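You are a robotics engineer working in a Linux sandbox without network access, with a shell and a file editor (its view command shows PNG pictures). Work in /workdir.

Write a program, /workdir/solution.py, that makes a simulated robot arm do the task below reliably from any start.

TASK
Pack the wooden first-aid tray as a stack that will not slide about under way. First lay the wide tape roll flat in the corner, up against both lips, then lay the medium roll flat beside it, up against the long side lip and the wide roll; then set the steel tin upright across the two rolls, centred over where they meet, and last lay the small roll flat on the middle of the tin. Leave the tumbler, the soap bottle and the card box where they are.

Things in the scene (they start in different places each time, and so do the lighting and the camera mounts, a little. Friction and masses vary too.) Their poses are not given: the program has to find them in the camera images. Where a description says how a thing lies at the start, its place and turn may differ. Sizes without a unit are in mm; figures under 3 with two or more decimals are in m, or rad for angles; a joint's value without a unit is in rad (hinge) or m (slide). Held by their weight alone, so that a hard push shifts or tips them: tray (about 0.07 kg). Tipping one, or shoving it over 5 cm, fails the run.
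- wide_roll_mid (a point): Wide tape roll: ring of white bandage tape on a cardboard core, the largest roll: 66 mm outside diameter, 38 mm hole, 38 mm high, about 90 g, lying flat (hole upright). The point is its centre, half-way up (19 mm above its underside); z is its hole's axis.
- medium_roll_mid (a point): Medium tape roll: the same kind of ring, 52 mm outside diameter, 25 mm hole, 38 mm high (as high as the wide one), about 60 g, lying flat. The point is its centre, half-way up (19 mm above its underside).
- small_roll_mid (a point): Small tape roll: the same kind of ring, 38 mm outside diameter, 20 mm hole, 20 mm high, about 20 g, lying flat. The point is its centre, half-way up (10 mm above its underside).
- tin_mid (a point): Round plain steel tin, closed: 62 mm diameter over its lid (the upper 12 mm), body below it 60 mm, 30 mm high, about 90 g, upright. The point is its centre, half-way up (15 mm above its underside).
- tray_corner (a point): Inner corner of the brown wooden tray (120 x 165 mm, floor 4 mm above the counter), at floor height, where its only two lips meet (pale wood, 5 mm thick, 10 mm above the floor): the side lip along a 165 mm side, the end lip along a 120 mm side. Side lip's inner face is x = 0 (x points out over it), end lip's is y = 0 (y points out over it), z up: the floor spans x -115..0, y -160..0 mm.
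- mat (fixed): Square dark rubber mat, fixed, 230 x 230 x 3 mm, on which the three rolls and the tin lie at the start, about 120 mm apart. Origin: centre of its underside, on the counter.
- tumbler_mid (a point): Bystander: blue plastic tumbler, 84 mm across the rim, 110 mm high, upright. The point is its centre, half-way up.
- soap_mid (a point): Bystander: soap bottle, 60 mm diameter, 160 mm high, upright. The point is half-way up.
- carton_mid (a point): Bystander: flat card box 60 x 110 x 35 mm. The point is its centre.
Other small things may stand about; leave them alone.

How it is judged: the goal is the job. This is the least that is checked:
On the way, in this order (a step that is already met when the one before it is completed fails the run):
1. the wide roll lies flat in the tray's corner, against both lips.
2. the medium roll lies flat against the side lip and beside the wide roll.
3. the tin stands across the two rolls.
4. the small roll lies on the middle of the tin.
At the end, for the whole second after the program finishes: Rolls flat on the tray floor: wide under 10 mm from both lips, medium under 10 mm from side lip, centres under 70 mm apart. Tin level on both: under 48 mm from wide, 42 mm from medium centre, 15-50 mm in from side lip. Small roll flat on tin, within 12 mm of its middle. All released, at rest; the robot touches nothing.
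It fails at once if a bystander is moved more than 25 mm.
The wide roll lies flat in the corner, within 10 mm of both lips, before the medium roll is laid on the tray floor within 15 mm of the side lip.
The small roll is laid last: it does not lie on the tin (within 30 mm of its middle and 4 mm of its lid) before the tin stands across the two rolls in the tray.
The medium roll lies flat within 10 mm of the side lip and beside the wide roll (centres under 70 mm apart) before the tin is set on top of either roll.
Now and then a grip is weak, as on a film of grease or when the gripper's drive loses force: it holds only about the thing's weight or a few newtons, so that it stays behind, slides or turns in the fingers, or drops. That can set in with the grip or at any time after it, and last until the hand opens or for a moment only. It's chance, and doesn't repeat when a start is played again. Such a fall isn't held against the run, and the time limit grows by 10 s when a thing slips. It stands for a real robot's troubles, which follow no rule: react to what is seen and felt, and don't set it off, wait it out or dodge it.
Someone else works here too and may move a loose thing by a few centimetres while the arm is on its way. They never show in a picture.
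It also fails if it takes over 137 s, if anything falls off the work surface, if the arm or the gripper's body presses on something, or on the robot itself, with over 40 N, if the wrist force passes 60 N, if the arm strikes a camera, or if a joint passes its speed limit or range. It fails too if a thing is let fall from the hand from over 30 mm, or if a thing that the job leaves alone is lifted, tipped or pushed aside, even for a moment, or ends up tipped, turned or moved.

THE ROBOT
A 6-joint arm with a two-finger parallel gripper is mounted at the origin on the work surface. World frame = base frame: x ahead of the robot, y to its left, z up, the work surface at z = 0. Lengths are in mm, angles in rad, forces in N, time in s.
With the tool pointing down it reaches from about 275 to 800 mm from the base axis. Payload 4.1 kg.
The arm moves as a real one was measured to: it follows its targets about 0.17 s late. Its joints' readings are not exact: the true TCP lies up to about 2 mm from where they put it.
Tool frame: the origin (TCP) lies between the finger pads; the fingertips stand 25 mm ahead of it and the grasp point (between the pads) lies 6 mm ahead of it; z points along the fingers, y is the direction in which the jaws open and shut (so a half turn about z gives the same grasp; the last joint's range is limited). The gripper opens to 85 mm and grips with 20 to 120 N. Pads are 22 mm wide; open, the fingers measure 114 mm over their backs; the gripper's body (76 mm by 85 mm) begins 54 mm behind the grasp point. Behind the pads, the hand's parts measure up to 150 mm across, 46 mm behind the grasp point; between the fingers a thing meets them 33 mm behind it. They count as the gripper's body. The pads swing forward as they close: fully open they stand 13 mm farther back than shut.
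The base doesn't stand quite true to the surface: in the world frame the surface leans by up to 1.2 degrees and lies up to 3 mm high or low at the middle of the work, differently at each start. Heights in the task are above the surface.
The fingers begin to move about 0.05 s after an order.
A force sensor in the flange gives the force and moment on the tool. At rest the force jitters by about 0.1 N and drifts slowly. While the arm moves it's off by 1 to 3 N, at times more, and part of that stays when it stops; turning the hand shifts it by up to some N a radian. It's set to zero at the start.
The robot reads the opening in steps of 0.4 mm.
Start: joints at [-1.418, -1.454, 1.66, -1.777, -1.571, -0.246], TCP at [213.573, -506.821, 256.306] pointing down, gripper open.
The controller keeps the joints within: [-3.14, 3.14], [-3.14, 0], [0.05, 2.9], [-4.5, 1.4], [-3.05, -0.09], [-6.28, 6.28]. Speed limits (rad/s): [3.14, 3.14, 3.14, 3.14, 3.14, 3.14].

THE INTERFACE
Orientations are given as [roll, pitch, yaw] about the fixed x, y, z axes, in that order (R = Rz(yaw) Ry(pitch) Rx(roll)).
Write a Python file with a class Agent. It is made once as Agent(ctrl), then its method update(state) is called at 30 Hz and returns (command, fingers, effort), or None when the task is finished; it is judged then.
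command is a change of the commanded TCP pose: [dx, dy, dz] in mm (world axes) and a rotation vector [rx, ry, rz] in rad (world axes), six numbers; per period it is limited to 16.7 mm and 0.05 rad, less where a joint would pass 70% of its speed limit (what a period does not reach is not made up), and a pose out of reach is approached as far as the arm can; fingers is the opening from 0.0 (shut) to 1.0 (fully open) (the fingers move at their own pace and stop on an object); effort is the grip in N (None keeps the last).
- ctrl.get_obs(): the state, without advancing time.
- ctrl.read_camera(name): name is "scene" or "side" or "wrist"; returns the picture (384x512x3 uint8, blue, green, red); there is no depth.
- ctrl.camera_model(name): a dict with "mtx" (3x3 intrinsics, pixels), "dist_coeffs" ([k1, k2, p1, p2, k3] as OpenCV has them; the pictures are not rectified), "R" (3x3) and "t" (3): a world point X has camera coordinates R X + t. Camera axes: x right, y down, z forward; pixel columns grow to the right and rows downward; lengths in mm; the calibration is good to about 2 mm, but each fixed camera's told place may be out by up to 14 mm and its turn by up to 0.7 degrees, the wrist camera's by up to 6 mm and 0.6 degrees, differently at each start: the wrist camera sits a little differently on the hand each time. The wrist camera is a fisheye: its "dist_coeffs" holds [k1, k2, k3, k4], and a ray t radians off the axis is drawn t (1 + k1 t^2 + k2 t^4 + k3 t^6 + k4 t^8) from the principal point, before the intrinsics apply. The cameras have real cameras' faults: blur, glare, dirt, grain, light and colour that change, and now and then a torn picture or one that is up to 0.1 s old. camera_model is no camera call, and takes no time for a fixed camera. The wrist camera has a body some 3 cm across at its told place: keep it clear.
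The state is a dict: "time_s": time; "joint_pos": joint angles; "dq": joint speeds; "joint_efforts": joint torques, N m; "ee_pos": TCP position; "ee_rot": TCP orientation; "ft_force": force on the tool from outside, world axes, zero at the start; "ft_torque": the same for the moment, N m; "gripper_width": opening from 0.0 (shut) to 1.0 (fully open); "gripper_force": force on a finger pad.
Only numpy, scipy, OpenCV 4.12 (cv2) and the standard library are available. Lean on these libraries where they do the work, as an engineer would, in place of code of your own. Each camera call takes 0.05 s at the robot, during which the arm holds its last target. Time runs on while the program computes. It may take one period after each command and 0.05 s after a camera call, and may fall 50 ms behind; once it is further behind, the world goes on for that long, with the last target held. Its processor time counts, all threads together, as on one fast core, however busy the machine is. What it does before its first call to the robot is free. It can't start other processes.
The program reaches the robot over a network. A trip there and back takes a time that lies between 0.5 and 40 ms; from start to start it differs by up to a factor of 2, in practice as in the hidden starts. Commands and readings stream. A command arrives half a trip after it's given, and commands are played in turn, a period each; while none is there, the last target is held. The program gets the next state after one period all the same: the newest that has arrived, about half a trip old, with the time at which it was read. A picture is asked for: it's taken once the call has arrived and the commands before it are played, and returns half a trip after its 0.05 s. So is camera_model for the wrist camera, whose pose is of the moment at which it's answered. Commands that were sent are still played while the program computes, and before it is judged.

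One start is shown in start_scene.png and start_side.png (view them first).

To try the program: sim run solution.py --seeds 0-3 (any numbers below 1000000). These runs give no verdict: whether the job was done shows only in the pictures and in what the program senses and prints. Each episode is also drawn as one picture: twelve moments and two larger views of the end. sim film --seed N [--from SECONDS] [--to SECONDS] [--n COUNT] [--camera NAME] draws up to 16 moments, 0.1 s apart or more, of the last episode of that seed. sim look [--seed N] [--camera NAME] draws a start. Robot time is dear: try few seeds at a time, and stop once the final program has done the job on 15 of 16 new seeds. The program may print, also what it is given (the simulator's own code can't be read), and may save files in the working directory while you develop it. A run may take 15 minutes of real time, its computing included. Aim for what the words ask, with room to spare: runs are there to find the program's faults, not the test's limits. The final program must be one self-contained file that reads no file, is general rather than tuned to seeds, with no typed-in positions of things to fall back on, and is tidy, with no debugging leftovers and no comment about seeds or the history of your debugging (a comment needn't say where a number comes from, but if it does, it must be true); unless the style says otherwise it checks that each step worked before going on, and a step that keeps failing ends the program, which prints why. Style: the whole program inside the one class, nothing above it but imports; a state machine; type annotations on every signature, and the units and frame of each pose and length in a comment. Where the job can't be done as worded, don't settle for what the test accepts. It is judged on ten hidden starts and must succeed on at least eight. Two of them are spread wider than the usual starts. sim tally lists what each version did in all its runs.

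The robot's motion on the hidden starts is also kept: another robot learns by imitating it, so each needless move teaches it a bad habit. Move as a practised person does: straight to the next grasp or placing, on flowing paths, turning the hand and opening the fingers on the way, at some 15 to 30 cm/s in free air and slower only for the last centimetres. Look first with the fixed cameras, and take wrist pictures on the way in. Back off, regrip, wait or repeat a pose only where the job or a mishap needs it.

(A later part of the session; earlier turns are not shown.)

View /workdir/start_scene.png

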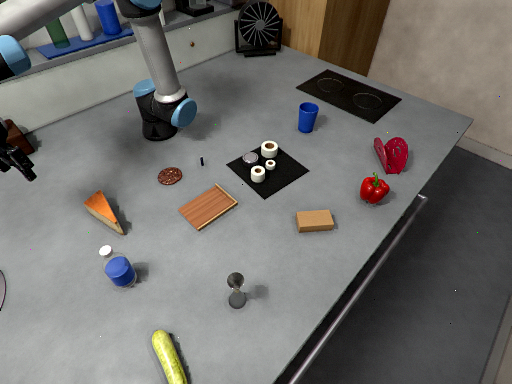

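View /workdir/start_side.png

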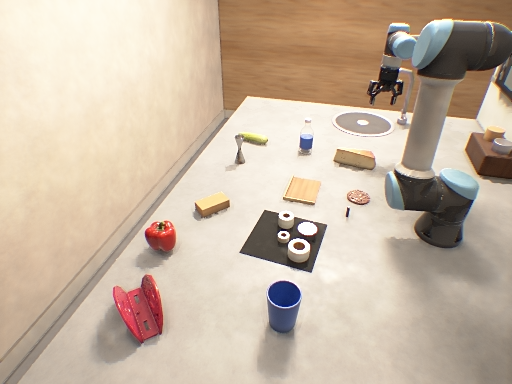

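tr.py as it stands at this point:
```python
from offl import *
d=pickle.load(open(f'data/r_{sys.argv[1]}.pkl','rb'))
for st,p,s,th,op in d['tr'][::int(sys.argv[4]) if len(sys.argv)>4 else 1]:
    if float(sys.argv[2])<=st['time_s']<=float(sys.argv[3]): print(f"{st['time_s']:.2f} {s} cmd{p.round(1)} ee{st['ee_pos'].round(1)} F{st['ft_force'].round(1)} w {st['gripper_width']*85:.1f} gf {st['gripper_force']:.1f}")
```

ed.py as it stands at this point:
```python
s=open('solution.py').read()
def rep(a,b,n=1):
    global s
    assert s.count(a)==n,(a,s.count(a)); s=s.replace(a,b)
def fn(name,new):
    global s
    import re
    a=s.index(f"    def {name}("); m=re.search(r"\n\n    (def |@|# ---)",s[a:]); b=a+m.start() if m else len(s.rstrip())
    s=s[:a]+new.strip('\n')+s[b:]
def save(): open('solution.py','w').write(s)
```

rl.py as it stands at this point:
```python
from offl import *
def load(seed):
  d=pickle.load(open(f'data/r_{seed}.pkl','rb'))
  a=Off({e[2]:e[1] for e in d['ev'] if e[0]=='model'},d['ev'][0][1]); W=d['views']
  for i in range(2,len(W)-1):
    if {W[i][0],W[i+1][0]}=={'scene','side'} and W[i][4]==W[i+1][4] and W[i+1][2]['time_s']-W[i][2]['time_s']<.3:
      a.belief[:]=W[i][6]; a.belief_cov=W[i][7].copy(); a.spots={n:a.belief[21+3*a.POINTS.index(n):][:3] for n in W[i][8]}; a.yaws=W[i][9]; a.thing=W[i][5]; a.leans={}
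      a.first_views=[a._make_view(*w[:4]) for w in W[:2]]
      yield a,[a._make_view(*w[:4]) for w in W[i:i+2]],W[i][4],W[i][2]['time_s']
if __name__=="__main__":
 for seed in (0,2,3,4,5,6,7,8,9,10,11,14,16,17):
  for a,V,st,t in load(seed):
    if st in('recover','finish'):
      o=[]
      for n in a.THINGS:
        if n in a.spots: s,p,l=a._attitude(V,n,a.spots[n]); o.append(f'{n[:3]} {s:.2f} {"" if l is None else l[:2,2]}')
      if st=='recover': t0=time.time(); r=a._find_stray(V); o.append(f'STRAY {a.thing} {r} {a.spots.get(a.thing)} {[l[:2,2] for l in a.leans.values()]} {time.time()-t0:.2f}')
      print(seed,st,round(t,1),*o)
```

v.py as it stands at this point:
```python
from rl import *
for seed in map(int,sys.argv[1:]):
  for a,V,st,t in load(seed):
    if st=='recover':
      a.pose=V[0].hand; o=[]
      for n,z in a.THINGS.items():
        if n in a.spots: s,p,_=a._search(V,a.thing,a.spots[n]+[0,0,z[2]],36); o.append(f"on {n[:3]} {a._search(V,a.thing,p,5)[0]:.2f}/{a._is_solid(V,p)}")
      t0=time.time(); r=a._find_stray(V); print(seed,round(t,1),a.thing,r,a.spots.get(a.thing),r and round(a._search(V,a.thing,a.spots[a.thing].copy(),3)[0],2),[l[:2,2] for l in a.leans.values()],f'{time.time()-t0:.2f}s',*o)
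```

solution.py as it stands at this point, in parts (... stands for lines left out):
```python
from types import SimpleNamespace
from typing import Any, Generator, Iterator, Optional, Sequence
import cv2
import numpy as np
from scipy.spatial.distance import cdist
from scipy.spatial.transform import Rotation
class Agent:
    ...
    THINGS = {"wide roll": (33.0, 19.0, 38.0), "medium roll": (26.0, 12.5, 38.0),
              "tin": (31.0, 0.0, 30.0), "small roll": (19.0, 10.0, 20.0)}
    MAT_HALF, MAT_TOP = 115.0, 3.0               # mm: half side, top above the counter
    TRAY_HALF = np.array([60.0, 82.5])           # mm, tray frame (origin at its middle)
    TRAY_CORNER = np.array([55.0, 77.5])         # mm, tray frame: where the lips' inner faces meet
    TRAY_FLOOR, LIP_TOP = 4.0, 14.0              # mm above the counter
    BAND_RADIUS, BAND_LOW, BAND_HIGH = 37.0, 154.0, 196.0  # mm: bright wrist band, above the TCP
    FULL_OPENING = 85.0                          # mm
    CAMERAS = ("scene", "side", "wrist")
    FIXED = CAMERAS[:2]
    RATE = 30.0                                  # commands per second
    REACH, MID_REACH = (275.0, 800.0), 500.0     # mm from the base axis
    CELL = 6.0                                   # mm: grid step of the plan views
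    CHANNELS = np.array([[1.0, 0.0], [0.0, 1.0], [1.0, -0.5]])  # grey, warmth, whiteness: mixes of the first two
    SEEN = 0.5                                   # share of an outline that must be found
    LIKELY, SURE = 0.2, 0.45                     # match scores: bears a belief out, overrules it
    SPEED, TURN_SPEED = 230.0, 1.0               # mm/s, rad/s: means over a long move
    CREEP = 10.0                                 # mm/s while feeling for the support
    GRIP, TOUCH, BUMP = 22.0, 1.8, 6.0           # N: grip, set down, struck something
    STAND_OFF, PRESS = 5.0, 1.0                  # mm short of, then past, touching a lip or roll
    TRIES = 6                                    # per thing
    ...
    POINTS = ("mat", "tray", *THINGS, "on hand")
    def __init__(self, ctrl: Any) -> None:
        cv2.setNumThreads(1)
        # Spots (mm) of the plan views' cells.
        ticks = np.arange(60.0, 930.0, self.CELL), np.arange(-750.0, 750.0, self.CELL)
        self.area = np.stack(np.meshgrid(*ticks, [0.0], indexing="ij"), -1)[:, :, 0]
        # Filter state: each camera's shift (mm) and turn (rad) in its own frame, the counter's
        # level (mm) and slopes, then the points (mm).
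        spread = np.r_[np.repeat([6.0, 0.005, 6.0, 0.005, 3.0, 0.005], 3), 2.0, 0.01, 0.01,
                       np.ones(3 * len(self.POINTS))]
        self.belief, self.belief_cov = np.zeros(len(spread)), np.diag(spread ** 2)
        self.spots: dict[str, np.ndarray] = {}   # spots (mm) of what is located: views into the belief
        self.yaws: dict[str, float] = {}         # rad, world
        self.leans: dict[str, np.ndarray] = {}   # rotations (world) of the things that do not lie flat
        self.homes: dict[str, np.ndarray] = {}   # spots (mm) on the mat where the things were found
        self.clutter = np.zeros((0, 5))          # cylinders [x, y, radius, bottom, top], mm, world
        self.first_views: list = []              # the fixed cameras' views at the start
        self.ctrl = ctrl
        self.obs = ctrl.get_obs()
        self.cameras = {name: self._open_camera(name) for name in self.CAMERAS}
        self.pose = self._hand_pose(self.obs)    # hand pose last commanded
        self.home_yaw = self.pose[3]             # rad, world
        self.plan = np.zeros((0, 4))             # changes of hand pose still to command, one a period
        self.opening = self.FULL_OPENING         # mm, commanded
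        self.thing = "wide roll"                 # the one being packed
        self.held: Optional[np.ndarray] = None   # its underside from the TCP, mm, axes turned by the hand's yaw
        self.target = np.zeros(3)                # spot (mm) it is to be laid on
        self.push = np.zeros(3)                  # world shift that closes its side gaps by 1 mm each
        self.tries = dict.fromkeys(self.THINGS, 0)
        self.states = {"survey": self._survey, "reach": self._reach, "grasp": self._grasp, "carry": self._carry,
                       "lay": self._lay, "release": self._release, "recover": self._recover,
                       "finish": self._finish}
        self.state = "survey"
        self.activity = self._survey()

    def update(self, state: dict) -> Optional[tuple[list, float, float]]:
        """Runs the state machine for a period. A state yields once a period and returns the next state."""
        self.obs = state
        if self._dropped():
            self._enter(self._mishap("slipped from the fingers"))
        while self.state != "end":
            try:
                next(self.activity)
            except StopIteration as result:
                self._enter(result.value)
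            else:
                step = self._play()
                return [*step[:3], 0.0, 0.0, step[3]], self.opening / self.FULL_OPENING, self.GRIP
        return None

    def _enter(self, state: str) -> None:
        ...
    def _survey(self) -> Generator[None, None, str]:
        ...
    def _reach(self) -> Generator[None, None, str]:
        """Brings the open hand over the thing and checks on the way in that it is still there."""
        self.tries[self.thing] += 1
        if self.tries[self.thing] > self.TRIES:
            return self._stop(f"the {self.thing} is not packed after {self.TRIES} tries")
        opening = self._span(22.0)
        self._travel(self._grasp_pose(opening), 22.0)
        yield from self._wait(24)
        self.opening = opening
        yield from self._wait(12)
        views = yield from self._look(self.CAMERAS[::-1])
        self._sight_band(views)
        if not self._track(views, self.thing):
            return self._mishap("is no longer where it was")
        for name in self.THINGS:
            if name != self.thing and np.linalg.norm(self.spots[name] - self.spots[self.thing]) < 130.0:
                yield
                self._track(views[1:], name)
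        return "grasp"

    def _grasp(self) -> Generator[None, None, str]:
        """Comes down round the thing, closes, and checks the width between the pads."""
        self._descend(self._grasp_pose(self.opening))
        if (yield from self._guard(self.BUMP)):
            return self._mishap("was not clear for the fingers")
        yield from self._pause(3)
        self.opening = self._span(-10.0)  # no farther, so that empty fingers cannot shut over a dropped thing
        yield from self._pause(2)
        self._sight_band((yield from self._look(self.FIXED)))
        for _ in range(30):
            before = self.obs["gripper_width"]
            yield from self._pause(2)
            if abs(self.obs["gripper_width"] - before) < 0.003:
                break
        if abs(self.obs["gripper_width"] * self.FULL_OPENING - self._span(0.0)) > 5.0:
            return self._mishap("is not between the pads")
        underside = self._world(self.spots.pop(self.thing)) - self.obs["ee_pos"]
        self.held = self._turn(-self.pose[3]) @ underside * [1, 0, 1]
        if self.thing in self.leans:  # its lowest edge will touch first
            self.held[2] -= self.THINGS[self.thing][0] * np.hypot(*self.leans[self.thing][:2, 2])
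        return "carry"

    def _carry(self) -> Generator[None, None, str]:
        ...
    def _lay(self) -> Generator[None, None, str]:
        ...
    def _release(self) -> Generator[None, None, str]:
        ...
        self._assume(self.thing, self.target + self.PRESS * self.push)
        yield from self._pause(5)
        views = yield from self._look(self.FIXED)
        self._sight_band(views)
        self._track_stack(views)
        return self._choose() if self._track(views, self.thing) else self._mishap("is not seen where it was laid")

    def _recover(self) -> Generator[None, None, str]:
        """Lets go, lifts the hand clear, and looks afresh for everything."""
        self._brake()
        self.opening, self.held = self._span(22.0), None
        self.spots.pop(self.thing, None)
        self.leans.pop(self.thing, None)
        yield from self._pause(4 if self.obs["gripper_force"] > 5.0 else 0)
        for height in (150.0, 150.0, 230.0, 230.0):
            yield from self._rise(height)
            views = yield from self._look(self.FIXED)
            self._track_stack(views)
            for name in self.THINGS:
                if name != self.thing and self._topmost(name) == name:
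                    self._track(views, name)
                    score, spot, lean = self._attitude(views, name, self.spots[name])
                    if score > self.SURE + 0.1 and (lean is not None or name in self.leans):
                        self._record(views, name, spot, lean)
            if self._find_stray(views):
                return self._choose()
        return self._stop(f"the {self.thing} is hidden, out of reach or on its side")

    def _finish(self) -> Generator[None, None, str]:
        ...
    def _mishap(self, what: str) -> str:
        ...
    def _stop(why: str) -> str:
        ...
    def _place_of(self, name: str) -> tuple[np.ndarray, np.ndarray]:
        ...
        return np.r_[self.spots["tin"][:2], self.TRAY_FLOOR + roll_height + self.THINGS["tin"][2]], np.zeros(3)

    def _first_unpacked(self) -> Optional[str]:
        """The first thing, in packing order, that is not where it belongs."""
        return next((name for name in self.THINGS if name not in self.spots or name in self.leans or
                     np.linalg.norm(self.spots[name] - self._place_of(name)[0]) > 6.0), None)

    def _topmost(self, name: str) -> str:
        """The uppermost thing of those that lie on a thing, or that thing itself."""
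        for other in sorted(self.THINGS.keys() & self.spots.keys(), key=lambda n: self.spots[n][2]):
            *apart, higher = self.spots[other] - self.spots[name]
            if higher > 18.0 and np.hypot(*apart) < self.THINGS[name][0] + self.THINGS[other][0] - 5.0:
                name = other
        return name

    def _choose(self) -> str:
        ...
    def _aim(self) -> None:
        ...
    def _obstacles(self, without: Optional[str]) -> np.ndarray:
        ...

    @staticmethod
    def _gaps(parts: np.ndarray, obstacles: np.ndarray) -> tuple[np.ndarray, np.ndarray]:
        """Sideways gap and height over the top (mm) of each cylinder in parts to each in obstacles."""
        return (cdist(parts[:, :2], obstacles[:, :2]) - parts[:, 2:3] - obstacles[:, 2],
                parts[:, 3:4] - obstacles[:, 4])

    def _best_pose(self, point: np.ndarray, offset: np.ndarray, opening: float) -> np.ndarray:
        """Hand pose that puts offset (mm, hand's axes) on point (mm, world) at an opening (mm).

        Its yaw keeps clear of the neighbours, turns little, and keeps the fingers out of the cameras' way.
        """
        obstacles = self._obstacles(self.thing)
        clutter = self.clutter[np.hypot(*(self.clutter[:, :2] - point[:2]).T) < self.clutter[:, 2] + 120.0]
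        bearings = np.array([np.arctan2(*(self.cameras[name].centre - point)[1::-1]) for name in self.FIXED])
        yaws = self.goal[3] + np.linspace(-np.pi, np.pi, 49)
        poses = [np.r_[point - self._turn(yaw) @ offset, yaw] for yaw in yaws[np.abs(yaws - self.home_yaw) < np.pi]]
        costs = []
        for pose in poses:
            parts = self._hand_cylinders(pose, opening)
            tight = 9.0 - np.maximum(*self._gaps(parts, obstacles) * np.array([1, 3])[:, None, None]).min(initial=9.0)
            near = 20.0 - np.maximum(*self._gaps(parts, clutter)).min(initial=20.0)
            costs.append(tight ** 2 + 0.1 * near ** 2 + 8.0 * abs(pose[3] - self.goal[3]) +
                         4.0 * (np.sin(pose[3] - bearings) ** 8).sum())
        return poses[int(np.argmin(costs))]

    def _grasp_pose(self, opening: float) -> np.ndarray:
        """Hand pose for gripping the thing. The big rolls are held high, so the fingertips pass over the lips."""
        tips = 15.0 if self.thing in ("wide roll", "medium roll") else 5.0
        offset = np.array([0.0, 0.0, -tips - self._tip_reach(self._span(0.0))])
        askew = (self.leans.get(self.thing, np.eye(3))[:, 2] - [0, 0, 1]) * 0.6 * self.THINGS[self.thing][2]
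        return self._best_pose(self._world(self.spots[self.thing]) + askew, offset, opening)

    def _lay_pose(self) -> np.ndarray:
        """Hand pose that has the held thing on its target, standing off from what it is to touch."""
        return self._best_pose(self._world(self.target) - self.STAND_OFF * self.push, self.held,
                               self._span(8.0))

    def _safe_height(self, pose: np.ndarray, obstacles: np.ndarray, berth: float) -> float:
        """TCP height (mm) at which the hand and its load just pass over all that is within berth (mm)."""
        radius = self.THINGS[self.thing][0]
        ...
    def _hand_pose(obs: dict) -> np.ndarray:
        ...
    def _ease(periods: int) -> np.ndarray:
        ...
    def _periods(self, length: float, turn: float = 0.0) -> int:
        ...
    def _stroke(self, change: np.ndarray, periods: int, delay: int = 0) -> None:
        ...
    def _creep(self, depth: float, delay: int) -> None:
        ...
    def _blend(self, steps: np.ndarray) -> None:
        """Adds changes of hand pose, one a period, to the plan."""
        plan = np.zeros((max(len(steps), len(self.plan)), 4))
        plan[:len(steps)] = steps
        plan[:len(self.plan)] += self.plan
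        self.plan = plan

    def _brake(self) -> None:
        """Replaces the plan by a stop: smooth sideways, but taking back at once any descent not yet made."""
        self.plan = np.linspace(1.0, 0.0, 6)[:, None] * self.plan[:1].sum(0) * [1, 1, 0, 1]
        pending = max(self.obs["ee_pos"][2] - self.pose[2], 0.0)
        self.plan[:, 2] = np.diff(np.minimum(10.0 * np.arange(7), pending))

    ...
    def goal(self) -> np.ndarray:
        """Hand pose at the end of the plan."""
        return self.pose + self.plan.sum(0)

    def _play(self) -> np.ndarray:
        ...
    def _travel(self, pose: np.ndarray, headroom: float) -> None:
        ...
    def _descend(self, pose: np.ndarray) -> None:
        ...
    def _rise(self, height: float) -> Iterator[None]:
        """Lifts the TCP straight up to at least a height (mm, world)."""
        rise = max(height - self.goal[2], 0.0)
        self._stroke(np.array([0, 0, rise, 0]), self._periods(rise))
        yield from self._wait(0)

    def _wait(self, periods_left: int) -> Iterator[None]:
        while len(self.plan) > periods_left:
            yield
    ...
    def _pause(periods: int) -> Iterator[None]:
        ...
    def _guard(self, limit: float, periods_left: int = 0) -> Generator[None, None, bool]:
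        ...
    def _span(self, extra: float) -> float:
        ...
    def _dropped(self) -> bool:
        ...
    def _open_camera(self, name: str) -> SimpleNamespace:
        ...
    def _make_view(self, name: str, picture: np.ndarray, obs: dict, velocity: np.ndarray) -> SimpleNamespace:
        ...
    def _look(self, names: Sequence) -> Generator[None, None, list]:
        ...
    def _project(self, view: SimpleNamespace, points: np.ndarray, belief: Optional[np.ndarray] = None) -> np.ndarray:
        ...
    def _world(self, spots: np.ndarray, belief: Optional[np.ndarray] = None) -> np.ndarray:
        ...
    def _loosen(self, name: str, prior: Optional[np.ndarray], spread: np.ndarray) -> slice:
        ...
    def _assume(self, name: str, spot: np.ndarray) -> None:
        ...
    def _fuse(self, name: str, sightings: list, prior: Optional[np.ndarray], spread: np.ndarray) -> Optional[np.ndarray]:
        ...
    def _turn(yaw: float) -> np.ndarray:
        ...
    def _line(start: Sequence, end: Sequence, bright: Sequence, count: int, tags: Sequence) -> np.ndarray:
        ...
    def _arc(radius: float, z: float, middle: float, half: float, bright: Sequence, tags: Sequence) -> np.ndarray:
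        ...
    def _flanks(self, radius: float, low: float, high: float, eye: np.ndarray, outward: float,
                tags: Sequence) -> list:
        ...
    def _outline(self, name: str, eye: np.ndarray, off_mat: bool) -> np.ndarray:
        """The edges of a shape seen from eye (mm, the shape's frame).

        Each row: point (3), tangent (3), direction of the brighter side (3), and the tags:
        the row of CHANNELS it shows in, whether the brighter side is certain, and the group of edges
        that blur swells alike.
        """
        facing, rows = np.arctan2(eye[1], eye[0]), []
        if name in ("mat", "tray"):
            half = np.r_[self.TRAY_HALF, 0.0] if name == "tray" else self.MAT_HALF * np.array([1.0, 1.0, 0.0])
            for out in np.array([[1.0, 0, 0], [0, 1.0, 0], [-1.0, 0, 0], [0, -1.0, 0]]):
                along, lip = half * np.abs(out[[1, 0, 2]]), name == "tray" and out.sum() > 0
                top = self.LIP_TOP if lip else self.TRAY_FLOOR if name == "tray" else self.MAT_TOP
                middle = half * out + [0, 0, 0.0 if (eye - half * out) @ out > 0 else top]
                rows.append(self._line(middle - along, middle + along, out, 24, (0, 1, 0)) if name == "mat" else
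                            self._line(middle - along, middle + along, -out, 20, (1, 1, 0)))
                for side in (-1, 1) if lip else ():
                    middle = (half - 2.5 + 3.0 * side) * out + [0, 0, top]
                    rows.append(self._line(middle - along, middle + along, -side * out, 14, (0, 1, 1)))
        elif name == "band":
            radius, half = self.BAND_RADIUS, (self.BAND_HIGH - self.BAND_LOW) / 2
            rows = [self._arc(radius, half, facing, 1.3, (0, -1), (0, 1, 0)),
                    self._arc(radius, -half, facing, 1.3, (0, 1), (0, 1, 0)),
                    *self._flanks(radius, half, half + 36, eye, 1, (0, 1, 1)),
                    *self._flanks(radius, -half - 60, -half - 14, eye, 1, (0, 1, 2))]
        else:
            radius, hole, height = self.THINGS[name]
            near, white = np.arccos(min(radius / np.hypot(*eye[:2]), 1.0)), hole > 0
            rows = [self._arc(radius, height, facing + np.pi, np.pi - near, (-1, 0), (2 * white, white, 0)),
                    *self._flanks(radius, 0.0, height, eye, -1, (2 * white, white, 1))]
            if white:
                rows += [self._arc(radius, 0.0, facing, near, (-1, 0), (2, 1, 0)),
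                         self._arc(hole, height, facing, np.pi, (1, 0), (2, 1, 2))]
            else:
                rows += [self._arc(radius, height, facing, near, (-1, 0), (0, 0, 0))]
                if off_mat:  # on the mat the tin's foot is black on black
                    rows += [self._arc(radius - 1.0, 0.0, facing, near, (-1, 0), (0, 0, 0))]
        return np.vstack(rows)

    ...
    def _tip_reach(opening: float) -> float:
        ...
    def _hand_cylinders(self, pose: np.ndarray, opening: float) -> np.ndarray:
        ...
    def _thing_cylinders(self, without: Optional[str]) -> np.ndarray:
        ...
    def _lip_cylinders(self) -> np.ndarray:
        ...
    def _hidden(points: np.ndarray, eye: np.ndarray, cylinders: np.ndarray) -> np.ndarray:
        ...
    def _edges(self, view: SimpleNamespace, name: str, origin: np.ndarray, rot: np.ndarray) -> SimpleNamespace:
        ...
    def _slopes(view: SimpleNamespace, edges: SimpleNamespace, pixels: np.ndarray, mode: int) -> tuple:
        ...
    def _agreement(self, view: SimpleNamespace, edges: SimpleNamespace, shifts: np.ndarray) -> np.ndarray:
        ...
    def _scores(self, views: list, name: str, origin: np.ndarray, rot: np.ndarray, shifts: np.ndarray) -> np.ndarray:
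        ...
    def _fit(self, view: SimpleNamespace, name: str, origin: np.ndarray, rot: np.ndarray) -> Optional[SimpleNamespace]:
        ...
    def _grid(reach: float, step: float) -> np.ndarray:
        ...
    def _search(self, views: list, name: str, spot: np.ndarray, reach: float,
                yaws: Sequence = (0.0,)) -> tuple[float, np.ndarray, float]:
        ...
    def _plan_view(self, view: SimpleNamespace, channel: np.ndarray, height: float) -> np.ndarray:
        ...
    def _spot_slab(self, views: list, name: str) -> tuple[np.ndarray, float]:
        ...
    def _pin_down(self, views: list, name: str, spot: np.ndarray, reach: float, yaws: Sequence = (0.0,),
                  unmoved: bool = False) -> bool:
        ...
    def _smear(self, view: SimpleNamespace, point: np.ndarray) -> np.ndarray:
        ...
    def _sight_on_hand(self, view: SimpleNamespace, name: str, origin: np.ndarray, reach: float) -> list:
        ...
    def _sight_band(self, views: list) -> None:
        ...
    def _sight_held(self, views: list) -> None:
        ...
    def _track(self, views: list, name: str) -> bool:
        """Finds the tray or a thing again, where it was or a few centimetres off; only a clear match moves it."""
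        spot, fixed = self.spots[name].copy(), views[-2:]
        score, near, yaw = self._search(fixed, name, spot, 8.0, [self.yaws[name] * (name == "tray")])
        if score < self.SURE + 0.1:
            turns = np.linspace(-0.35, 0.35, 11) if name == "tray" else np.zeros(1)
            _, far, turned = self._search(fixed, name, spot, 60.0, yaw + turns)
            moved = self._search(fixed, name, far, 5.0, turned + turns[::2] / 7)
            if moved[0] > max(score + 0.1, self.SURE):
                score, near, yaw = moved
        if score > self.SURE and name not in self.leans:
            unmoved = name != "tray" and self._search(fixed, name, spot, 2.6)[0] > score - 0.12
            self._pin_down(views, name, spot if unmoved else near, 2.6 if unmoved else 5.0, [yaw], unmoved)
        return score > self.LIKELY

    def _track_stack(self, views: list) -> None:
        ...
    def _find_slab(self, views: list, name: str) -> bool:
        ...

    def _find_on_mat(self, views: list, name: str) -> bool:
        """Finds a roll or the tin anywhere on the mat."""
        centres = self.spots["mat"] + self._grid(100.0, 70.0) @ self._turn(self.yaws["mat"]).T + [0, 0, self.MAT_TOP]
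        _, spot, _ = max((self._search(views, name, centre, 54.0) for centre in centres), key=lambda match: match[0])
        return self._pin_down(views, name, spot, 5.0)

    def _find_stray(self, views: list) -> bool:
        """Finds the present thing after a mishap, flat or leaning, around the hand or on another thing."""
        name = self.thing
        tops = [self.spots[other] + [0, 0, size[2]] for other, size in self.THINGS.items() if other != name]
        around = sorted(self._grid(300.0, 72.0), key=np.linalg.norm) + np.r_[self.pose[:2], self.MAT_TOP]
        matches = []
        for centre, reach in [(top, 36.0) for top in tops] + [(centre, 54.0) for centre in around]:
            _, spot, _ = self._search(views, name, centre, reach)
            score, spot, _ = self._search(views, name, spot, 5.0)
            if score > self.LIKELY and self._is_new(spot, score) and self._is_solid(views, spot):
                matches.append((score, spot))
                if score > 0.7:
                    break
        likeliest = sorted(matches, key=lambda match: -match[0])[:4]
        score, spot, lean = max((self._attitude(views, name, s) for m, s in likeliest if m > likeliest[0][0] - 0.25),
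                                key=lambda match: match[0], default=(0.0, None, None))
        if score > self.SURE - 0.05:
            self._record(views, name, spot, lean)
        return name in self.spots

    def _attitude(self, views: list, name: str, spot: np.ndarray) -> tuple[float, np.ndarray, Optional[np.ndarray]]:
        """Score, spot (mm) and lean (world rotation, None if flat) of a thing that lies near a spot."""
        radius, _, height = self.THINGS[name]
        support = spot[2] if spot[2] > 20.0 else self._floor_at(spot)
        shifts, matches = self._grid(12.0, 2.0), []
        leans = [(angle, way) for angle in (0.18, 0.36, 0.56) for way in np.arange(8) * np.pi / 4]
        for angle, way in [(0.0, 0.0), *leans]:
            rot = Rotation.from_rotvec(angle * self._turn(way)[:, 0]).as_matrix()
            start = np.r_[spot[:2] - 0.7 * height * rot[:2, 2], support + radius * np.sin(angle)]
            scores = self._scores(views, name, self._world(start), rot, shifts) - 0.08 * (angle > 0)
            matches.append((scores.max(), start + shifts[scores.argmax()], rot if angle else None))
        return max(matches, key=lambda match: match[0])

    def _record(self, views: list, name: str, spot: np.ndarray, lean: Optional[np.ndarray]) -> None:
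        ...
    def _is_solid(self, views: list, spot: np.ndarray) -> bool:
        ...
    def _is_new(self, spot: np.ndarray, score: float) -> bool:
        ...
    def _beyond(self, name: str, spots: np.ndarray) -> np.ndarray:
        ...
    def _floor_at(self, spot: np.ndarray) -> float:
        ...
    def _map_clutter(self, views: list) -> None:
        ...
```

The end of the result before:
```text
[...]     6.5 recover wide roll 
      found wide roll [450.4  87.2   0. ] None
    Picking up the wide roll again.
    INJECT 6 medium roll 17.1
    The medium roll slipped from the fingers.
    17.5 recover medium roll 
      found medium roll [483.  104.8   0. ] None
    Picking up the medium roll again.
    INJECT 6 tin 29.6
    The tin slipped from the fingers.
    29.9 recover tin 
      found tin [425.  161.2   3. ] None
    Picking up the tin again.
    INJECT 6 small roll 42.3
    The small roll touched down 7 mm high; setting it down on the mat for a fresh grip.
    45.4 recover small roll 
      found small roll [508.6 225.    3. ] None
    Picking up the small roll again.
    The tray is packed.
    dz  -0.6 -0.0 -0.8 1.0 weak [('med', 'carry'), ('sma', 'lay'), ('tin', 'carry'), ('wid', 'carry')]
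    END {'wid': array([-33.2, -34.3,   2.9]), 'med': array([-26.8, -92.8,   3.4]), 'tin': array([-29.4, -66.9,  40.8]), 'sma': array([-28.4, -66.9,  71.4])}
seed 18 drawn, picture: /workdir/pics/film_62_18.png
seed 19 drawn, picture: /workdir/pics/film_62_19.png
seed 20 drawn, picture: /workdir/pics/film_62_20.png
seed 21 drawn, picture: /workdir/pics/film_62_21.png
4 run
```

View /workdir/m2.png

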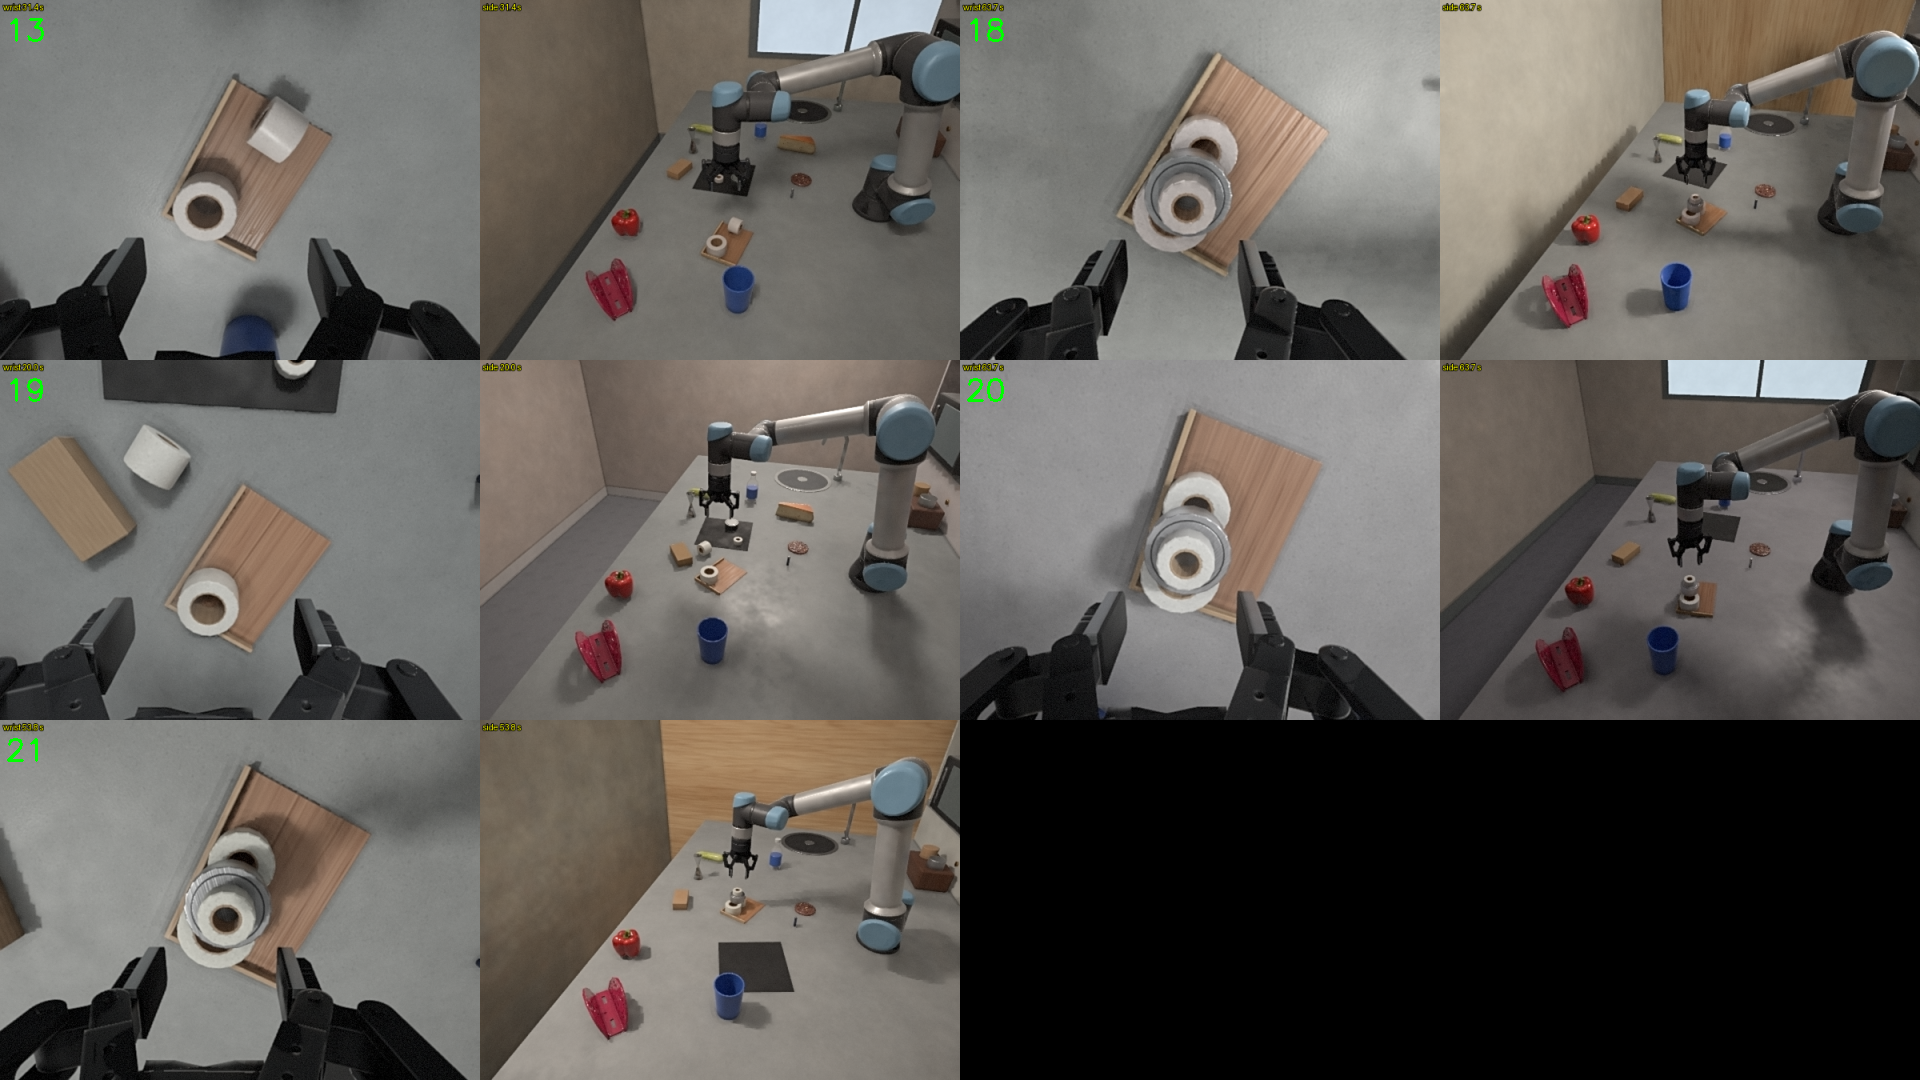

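```bash
cd /workdir; python3 tr.py 19 6.75 7.4; python3 - <<'E'
from ed import *
rep("""                step = self._play()
                return [*step[:3], 0.0, 0.0, step[3]], self.opening""","""                return self._play(), self.opening""")
fn("_play",'''
    def _play(self) -> list[float]:
        """Takes this period's step off the plan: a shift (mm) and a rotation vector (rad), world axes."""
        step, self.plan = self.plan[:1].sum(0), self.plan[1:]
        before = Rotation.from_euler("ZY", [self.pose[3], self.pitch])
        self.pose, self.pitch = self.pose + step[:4], self.pitch + step[4]
        return [*step[:3], *(Rotation.from_euler("ZY", [self.pose[3], self.pitch]) * before.inv()).as_rotvec()]
''')
rep("self.plan = np.zeros((0, 4))             # changes of hand pose still to command, one a period","self.pitch = 0.0                         # rad about the jaws' axis, commanded; only to stand a roll up\n        self.plan = np.zeros((0, 5))             # changes of hand pose and pitch still to command, one a period")
rep("len(self.plan)), 4))\n        plan[:len(steps)] = steps","len(self.plan)), 5))\n        plan[:len(steps), :steps.shape[1]] = steps")
rep("Adds changes of hand pose, one a period, to the plan.","Adds changes of hand pose (and of pitch, if there is a fifth column), one a period, to the plan.")
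rep("self.pose + self.plan.sum(0)","self.pose + self.plan.sum(0)[:4]")
rep("self.plan[:1].sum(0) * [1, 1, 0, 1]","self.plan[:1].sum(0) * [1, 1, 0, 1, 0]")
rep("""        \"\"\"Lifts the TCP straight up to at least a height (mm, world).\"\"\"""","""        \"\"\"Lifts the TCP straight up to at least a height (mm, world), and points the tool down.\"\"\"""")
rep("""self._periods(rise))
        yield from self._wait(0)

    def _wait""","""self._periods(rise))
        if abs(self.pitch) > 1e-6:
            self._stroke(np.array([0, 0, 0, 0, -self.pitch]), self._periods(0.0, self.pitch), 8)
        yield from self._wait(0)

    def _wait""")
rep('''"recover": self._recover,
                       "finish"''','''"recover": self._recover,
                       "stand up": self._stand_up, "finish"''')
rep("    TRIES = 6","    TIP = 0.96                                   # rad of pitch that lets a roll on its side settle flat\n    TRIES = 6")
rep("""            self.held[2] -= self.THINGS[self.thing][0] * np.hypot(*self.leans[self.thing][:2, 2])
        return "carry\"""","""            self.held = np.r_[0, 0, underside[2] - self.THINGS[self.thing][0] * np.hypot(*self.leans[self.thing][:2, 2])]
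        return "stand up" if self._on_side() else "carry\"""")
rep("    def _recover(",'''    def _stand_up(self) -> Generator[None, None, str]:
        """Takes a roll that lay on its side to a free part of the mat and sets it down tipped towards flat."""
        radius, _, height = self.THINGS[self.thing]
        bearing = np.arctan2(*self.spots["mat"][1::-1])
        yaw = bearing + np.copysign(np.pi / 2, bearing)  # the hand leans towards the middle of the counter
        under_hand = np.linspace(20.0, -110.0, 8)[:, None] * self._turn(yaw)[:, 0]
        spots = self.spots["mat"] + self._grid(75.0, 25.0) + [0, 0, self.MAT_TOP]
        others = self._thing_cylinders(self.thing)
        point = self._world(max(spots, key=lambda s: (cdist((s + under_hand)[:, :2], others[:, :2]) - others[:, 2])
                                .min(initial=70.0) - 0.05 * np.linalg.norm(s - self.spots["mat"])))
        self._travel(np.r_[point - self.held, yaw], 30.0)
        yield from self._wait(12)
        self._stroke(np.array([0, 0, 0, 0, -self.TIP]), self._periods(0.0, self.TIP))
        yield from self._wait(8)
        touch = point[2] - self.held[2] * np.cos(self.TIP) + height / 2 * np.sin(self.TIP)  # TCP height, mm
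        self._descend(np.r_[point[:2], touch + 8.0, yaw])
        if not (yield from self._guard(self.BUMP)):
            self._creep(13.0, 0)
            yield from self._guard(self.TOUCH)
        return "recover"

    def _recover(''')
rep("    def _topmost(",'''    def _on_side(self) -> bool:
        return self.thing in self.leans and self.leans[self.thing][2, 2] < 0.5

    def _topmost(''')
rep("offset: np.ndarray, opening: float) -> np.ndarray:","offset: np.ndarray, opening: float,\n                   along: Optional[float] = None) -> np.ndarray:")
rep("""and keeps the fingers out of the cameras' way.
""","""and keeps the fingers out of the cameras' way;
        given along (rad, world), the pads lie in that direction.
""")
rep("yaws = self.goal[3] + np.linspace(-np.pi, np.pi, 49)","yaws = self.goal[3] + np.linspace(-np.pi, np.pi, 49) if along is None else along + np.pi * np.arange(-3, 3)")
fn("_grasp_pose",'''
    def _grasp_pose(self, opening: float) -> np.ndarray:
        """Hand pose for gripping the thing at an opening (mm). The big rolls are held high, clear of the lips."""
        point, height = self._world(self.spots[self.thing]), self.THINGS[self.thing][2]
        axis, to_tips = self.leans.get(self.thing, np.eye(3))[:, 2], np.array([0, 0, -self._tip_reach(self._span(0.0))])
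        if self._on_side():
            return self._best_pose(point + axis * height / 2 - [0, 0, 8.0], to_tips, opening, np.arctan2(*axis[1::-1]))
        tips = 15.0 if self.thing in ("wide roll", "medium roll") else 5.0  # mm above the underside
        return self._best_pose(point + np.r_[0.6 * height * axis[:2], tips], to_tips, opening)
''')
rep("""        if score > self.SURE and name not in self.leans:
""","""        if score > self.SURE and name in self.leans:
            self._assume(name, near)
        elif score > self.SURE:
""")
rep("""            near, white = np.arccos""","""            if eye[2] < height / 2:  # a roll on its side shows whichever end is nearer
                rows = self._outline(name, eye * [1, 1, -1] + [0, 0, height], off_mat)
                return rows * np.r_[[1, 1, -1] * 3, 1, 1, 1] + height * np.eye(12)[2]
            near, white = np.arccos""")
rep("            if self._find_stray(views):","            if self._find_stray(views) or self._find_on_side(views):")
rep("is hidden, out of reach or on its side","cannot be found in a position to be picked up")
rep("""        around = sorted(self._grid(300.0, 72.0), key=np.linalg.norm) + np.r_[self.pose[:2], self.MAT_TOP]
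""","")
rep("for centre in around]","for centre in self._surroundings()]")
rep("    def _find_stray(",'''    def _surroundings(self) -> np.ndarray:
        """Spots (mm) 72 mm apart on the counter around the hand, the nearest first."""
        return sorted(self._grid(300.0, 72.0), key=np.linalg.norm) + np.r_[self.pose[:2], self.MAT_TOP]

    def _find_stray(''')
rep("    def _attitude(",'''    def _find_on_side(self, views: list) -> bool:
        """Finds the present roll lying on its side around the hand. Not the tin: its two ends look alike."""
        name, (radius, hole, height) = self.thing, self.THINGS[self.thing]

        def match(middle: np.ndarray, yaws: np.ndarray, shifts: np.ndarray) -> tuple:
            """Score, middle (a spot, mm), yaw (rad), spot (mm) and rotation of the best match near a middle."""
            matches = []
            for yaw in yaws:
                rot = Rotation.from_euler("ZY", [yaw, np.pi / 2]).as_matrix()
                end = middle - rot[:, 2] * height / 2
                scores = self._scores(views, name, self._world(end), rot, shifts)
                matches.append((scores.max(), middle + shifts[scores.argmax()], yaw, end + shifts[scores.argmax()], rot))
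            return max(matches, key=lambda m: m[0])

        for centre in self._surroundings() if hole else ():
            score, middle, yaw, _, _ = match(centre + [0, 0, radius], np.arange(8) * np.pi / 8, self._grid(54.0, 3.5))
            if score > self.LIKELY:
                middle[2] = self._floor_at(middle) + radius
                score, middle, _, spot, rot = match(middle, yaw + np.linspace(-0.3, 0.3, 9), self._grid(7.0, 1.4))
                if score > self.SURE and self._is_new(middle - [0, 0, radius], score):
                    self._record(views, name, spot, rot)
                    return True
        return False

    def _attitude(''')
save()
E
cat > v.py <<'E'
from rl import *
for seed in map(int,sys.argv[1:]):
  for a,V,st,t in load(seed):
    if st=='recover' and a.thing!='tin':
      a.pose=V[0].hand; sc=[]; o=a._is_new; 
      a._is_new=lambda p,s:(sc.append(round(float(s),2)),Agent._is_new(a,p,s))[1]
      t0=time.time(); r=a._find_on_side(V); print(seed,round(t,1),a.thing,'side',r,sc,a.spots.get(a.thing),[l[:2,2] for l in a.leans.values()],f'{time.time()-t0:.2f}s',end=' ')
      a.spots.pop(a.thing,None);a.leans={}; S=[]
      a._attitude=lambda *k:(lambda r:(S.append(round(float(r[0]),2)),r)[1])(Agent._attitude(a,*k))
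      print('flat',a._find_stray(V),S)
E
python3 v.py 13 19 18 21
```

```text
6.77 lay cmd[562.  136.6  64.   -1.2] ee[562.2 135.6  70.4] F[ 0.6  0.2 -1.3] w 65.4 gf 24.8
6.80 lay cmd[562.1 136.7  62.1  -1.2] ee[562.1 135.9  69.8] F[-0.  -0.  -0.7] w 65.4 gf 24.8
6.83 lay cmd[562.2 136.8  60.1  -1.2] ee[562.  136.1  69.1] F[ 0.2  0.4 -0.8] w 65.4 gf 24.8
6.87 lay cmd[562.3 136.8  57.9  -1.2] ee[562.  136.3  68.3] F[-0.1  0.7 -0.6] w 65.4 gf 24.8
6.90 lay cmd[562.4 136.9  55.8  -1.2] ee[562.  136.4  67.2] F[0.1 0.5 0. ] w 67.2 gf 0.0
6.93 lay cmd[562.5 137.   53.8  -1.2] ee[562.1 136.5  65.9] F[-0.2  0.5  0.3] w 67.9 gf 0.0
6.97 lay cmd[562.5 137.   52.   -1.2] ee[562.1 136.6  64.5] F[ 0.9  0.1 -0.1] w 67.9 gf 0.0
7.00 lay cmd[562.5 137.   50.1  -1.2] ee[562.2 136.6  62.8] F[ 0.8 -0.4  0.1] w 67.9 gf 0.0
7.03 lay cmd[562.5 137.   48.5  -1.2] ee[562.3 136.7  61. ] F[ 0.3  0.1 -0.2] w 67.9 gf 0.0
7.07 carry cmd[562.5 137.   58.7  -1.2] ee[562.6 136.8  59.4] F[ 0.7  0.6 16. ] w 67.9 gf 8.1
7.10 carry cmd[562.5 137.   60.   -1.2] ee[563.6 137.   58.5] F[ 2.8  5.4 37.4] w 65.8 gf 18.5
7.13 carry cmd[562.5 137.   60.7  -1.2] ee[564.7 137.3  58.1] F[-15.3   0.3  60.2] w 63.9 gf 31.3
7.17 carry cmd[562.5 137.   61.7  -1.2] ee[564.9 137.2  57.8] F[-13.5  -0.4  56.9] w 63.9 gf 30.1
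7.20 carry cmd[562.5 137.   62.8  -1.2] ee[564.7 137.2  58.1] F[-6.8  0.7 38.2] w 63.2 gf 24.8
7.23 carry cmd[562.5 137.   64.1  -1.2] ee[564.5 137.2  58.7] F[ 1.6  1.2 22.8] w 62.8 gf 20.3
7.27 carry cmd[562.7 136.6  65.5  -1.2] ee[564.3 137.2  59.5] F[-1.8 -0.2 36.6] w 60.7 gf 19.6
7.30 recover cmd[563.1 135.5  65.5  -1.2] ee[565.3 137.2  61.8] F[13.1 -6.3 24.5] w 56.7 gf 5.1
7.33 recover cmd[563.4 134.5  65.5  -1.2] ee[564.7 137.2  62.4] F[-0.1 -0.5  0. ] w 55.9 gf 0.0
7.37 recover cmd[563.7 133.8  65.5  -1.2] ee[563.3 137.   62.1] F[-0.8  0.2 -1.3] w 55.9 gf 0.1
7.40 recover cmd[563.8 133.3  65.5  -1.2] ee[562.7 136.8  62.4] F[-1.1 -0.2 -1.2] w 58.5 gf 0.3
13 12.0 wide roll side False [] None [] 2.63s flat True [0.94]
13 25.7 medium roll side True [0.59] [511.69 209.54  30.  ] [array([-0.95,  0.31])] 0.07s flat False []
13 26.8 medium roll side True [0.65] [511.5  211.07  30.  ] [array([-0.95,  0.31])] 0.06s flat False []
13 28.2 medium roll side True [0.63] [511.85 209.75  30.  ] [array([-0.95,  0.31])] 0.06s flat False []
13 29.3 medium roll side True [0.62] [511.49 209.67  30.  ] [array([-0.95,  0.31])] 0.06s flat False []
19 8.2 wide roll side False [] None [] 2.77s flat True [0.82]
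19 14.1 medium roll side True [0.69] [630.91 -24.46  26.  ] [array([0.52, 0.86])] 0.18s flat False []
19 15.2 medium roll side True [0.69] [630.39 -23.53  26.  ] [array([0.52, 0.86])] 0.21s flat False []
19 16.7 medium roll side True [0.69] [630.76 -23.58  26.  ] [array([0.52, 0.86])] 0.22s flat False []
19 17.9 medium roll side True [0.69] [630.39 -23.53  26.  ] [array([0.52, 0.86])] 0.21s flat False []
18 7.1 wide roll side False [] None [] 2.80s flat True [0.6, 0.6, 0.6, 0.6]
18 14.6 wide roll side False [] None [] 2.89s flat True [0.93]
18 26.7 medium roll side False [] None [] 2.73s flat True [0.53, 0.54]
18 33.7 medium roll side False [] None [] 2.69s flat True [0.93]
18 55.6 small roll side False [] None [] 2.20s flat True [0.61, 0.61, 0.6, 0.6]
21 7.2 wide roll side False [] None [] 2.88s flat True [0.73, 0.74]
21 18.0 medium roll side False [] None [] 2.67s flat True [0.64, 0.64, 0.64]
21 46.4 small roll side True [0.52] [515.25 208.82  22.  ] [array([-0.38,  0.92])] 0.06s flat True [0.87]
```

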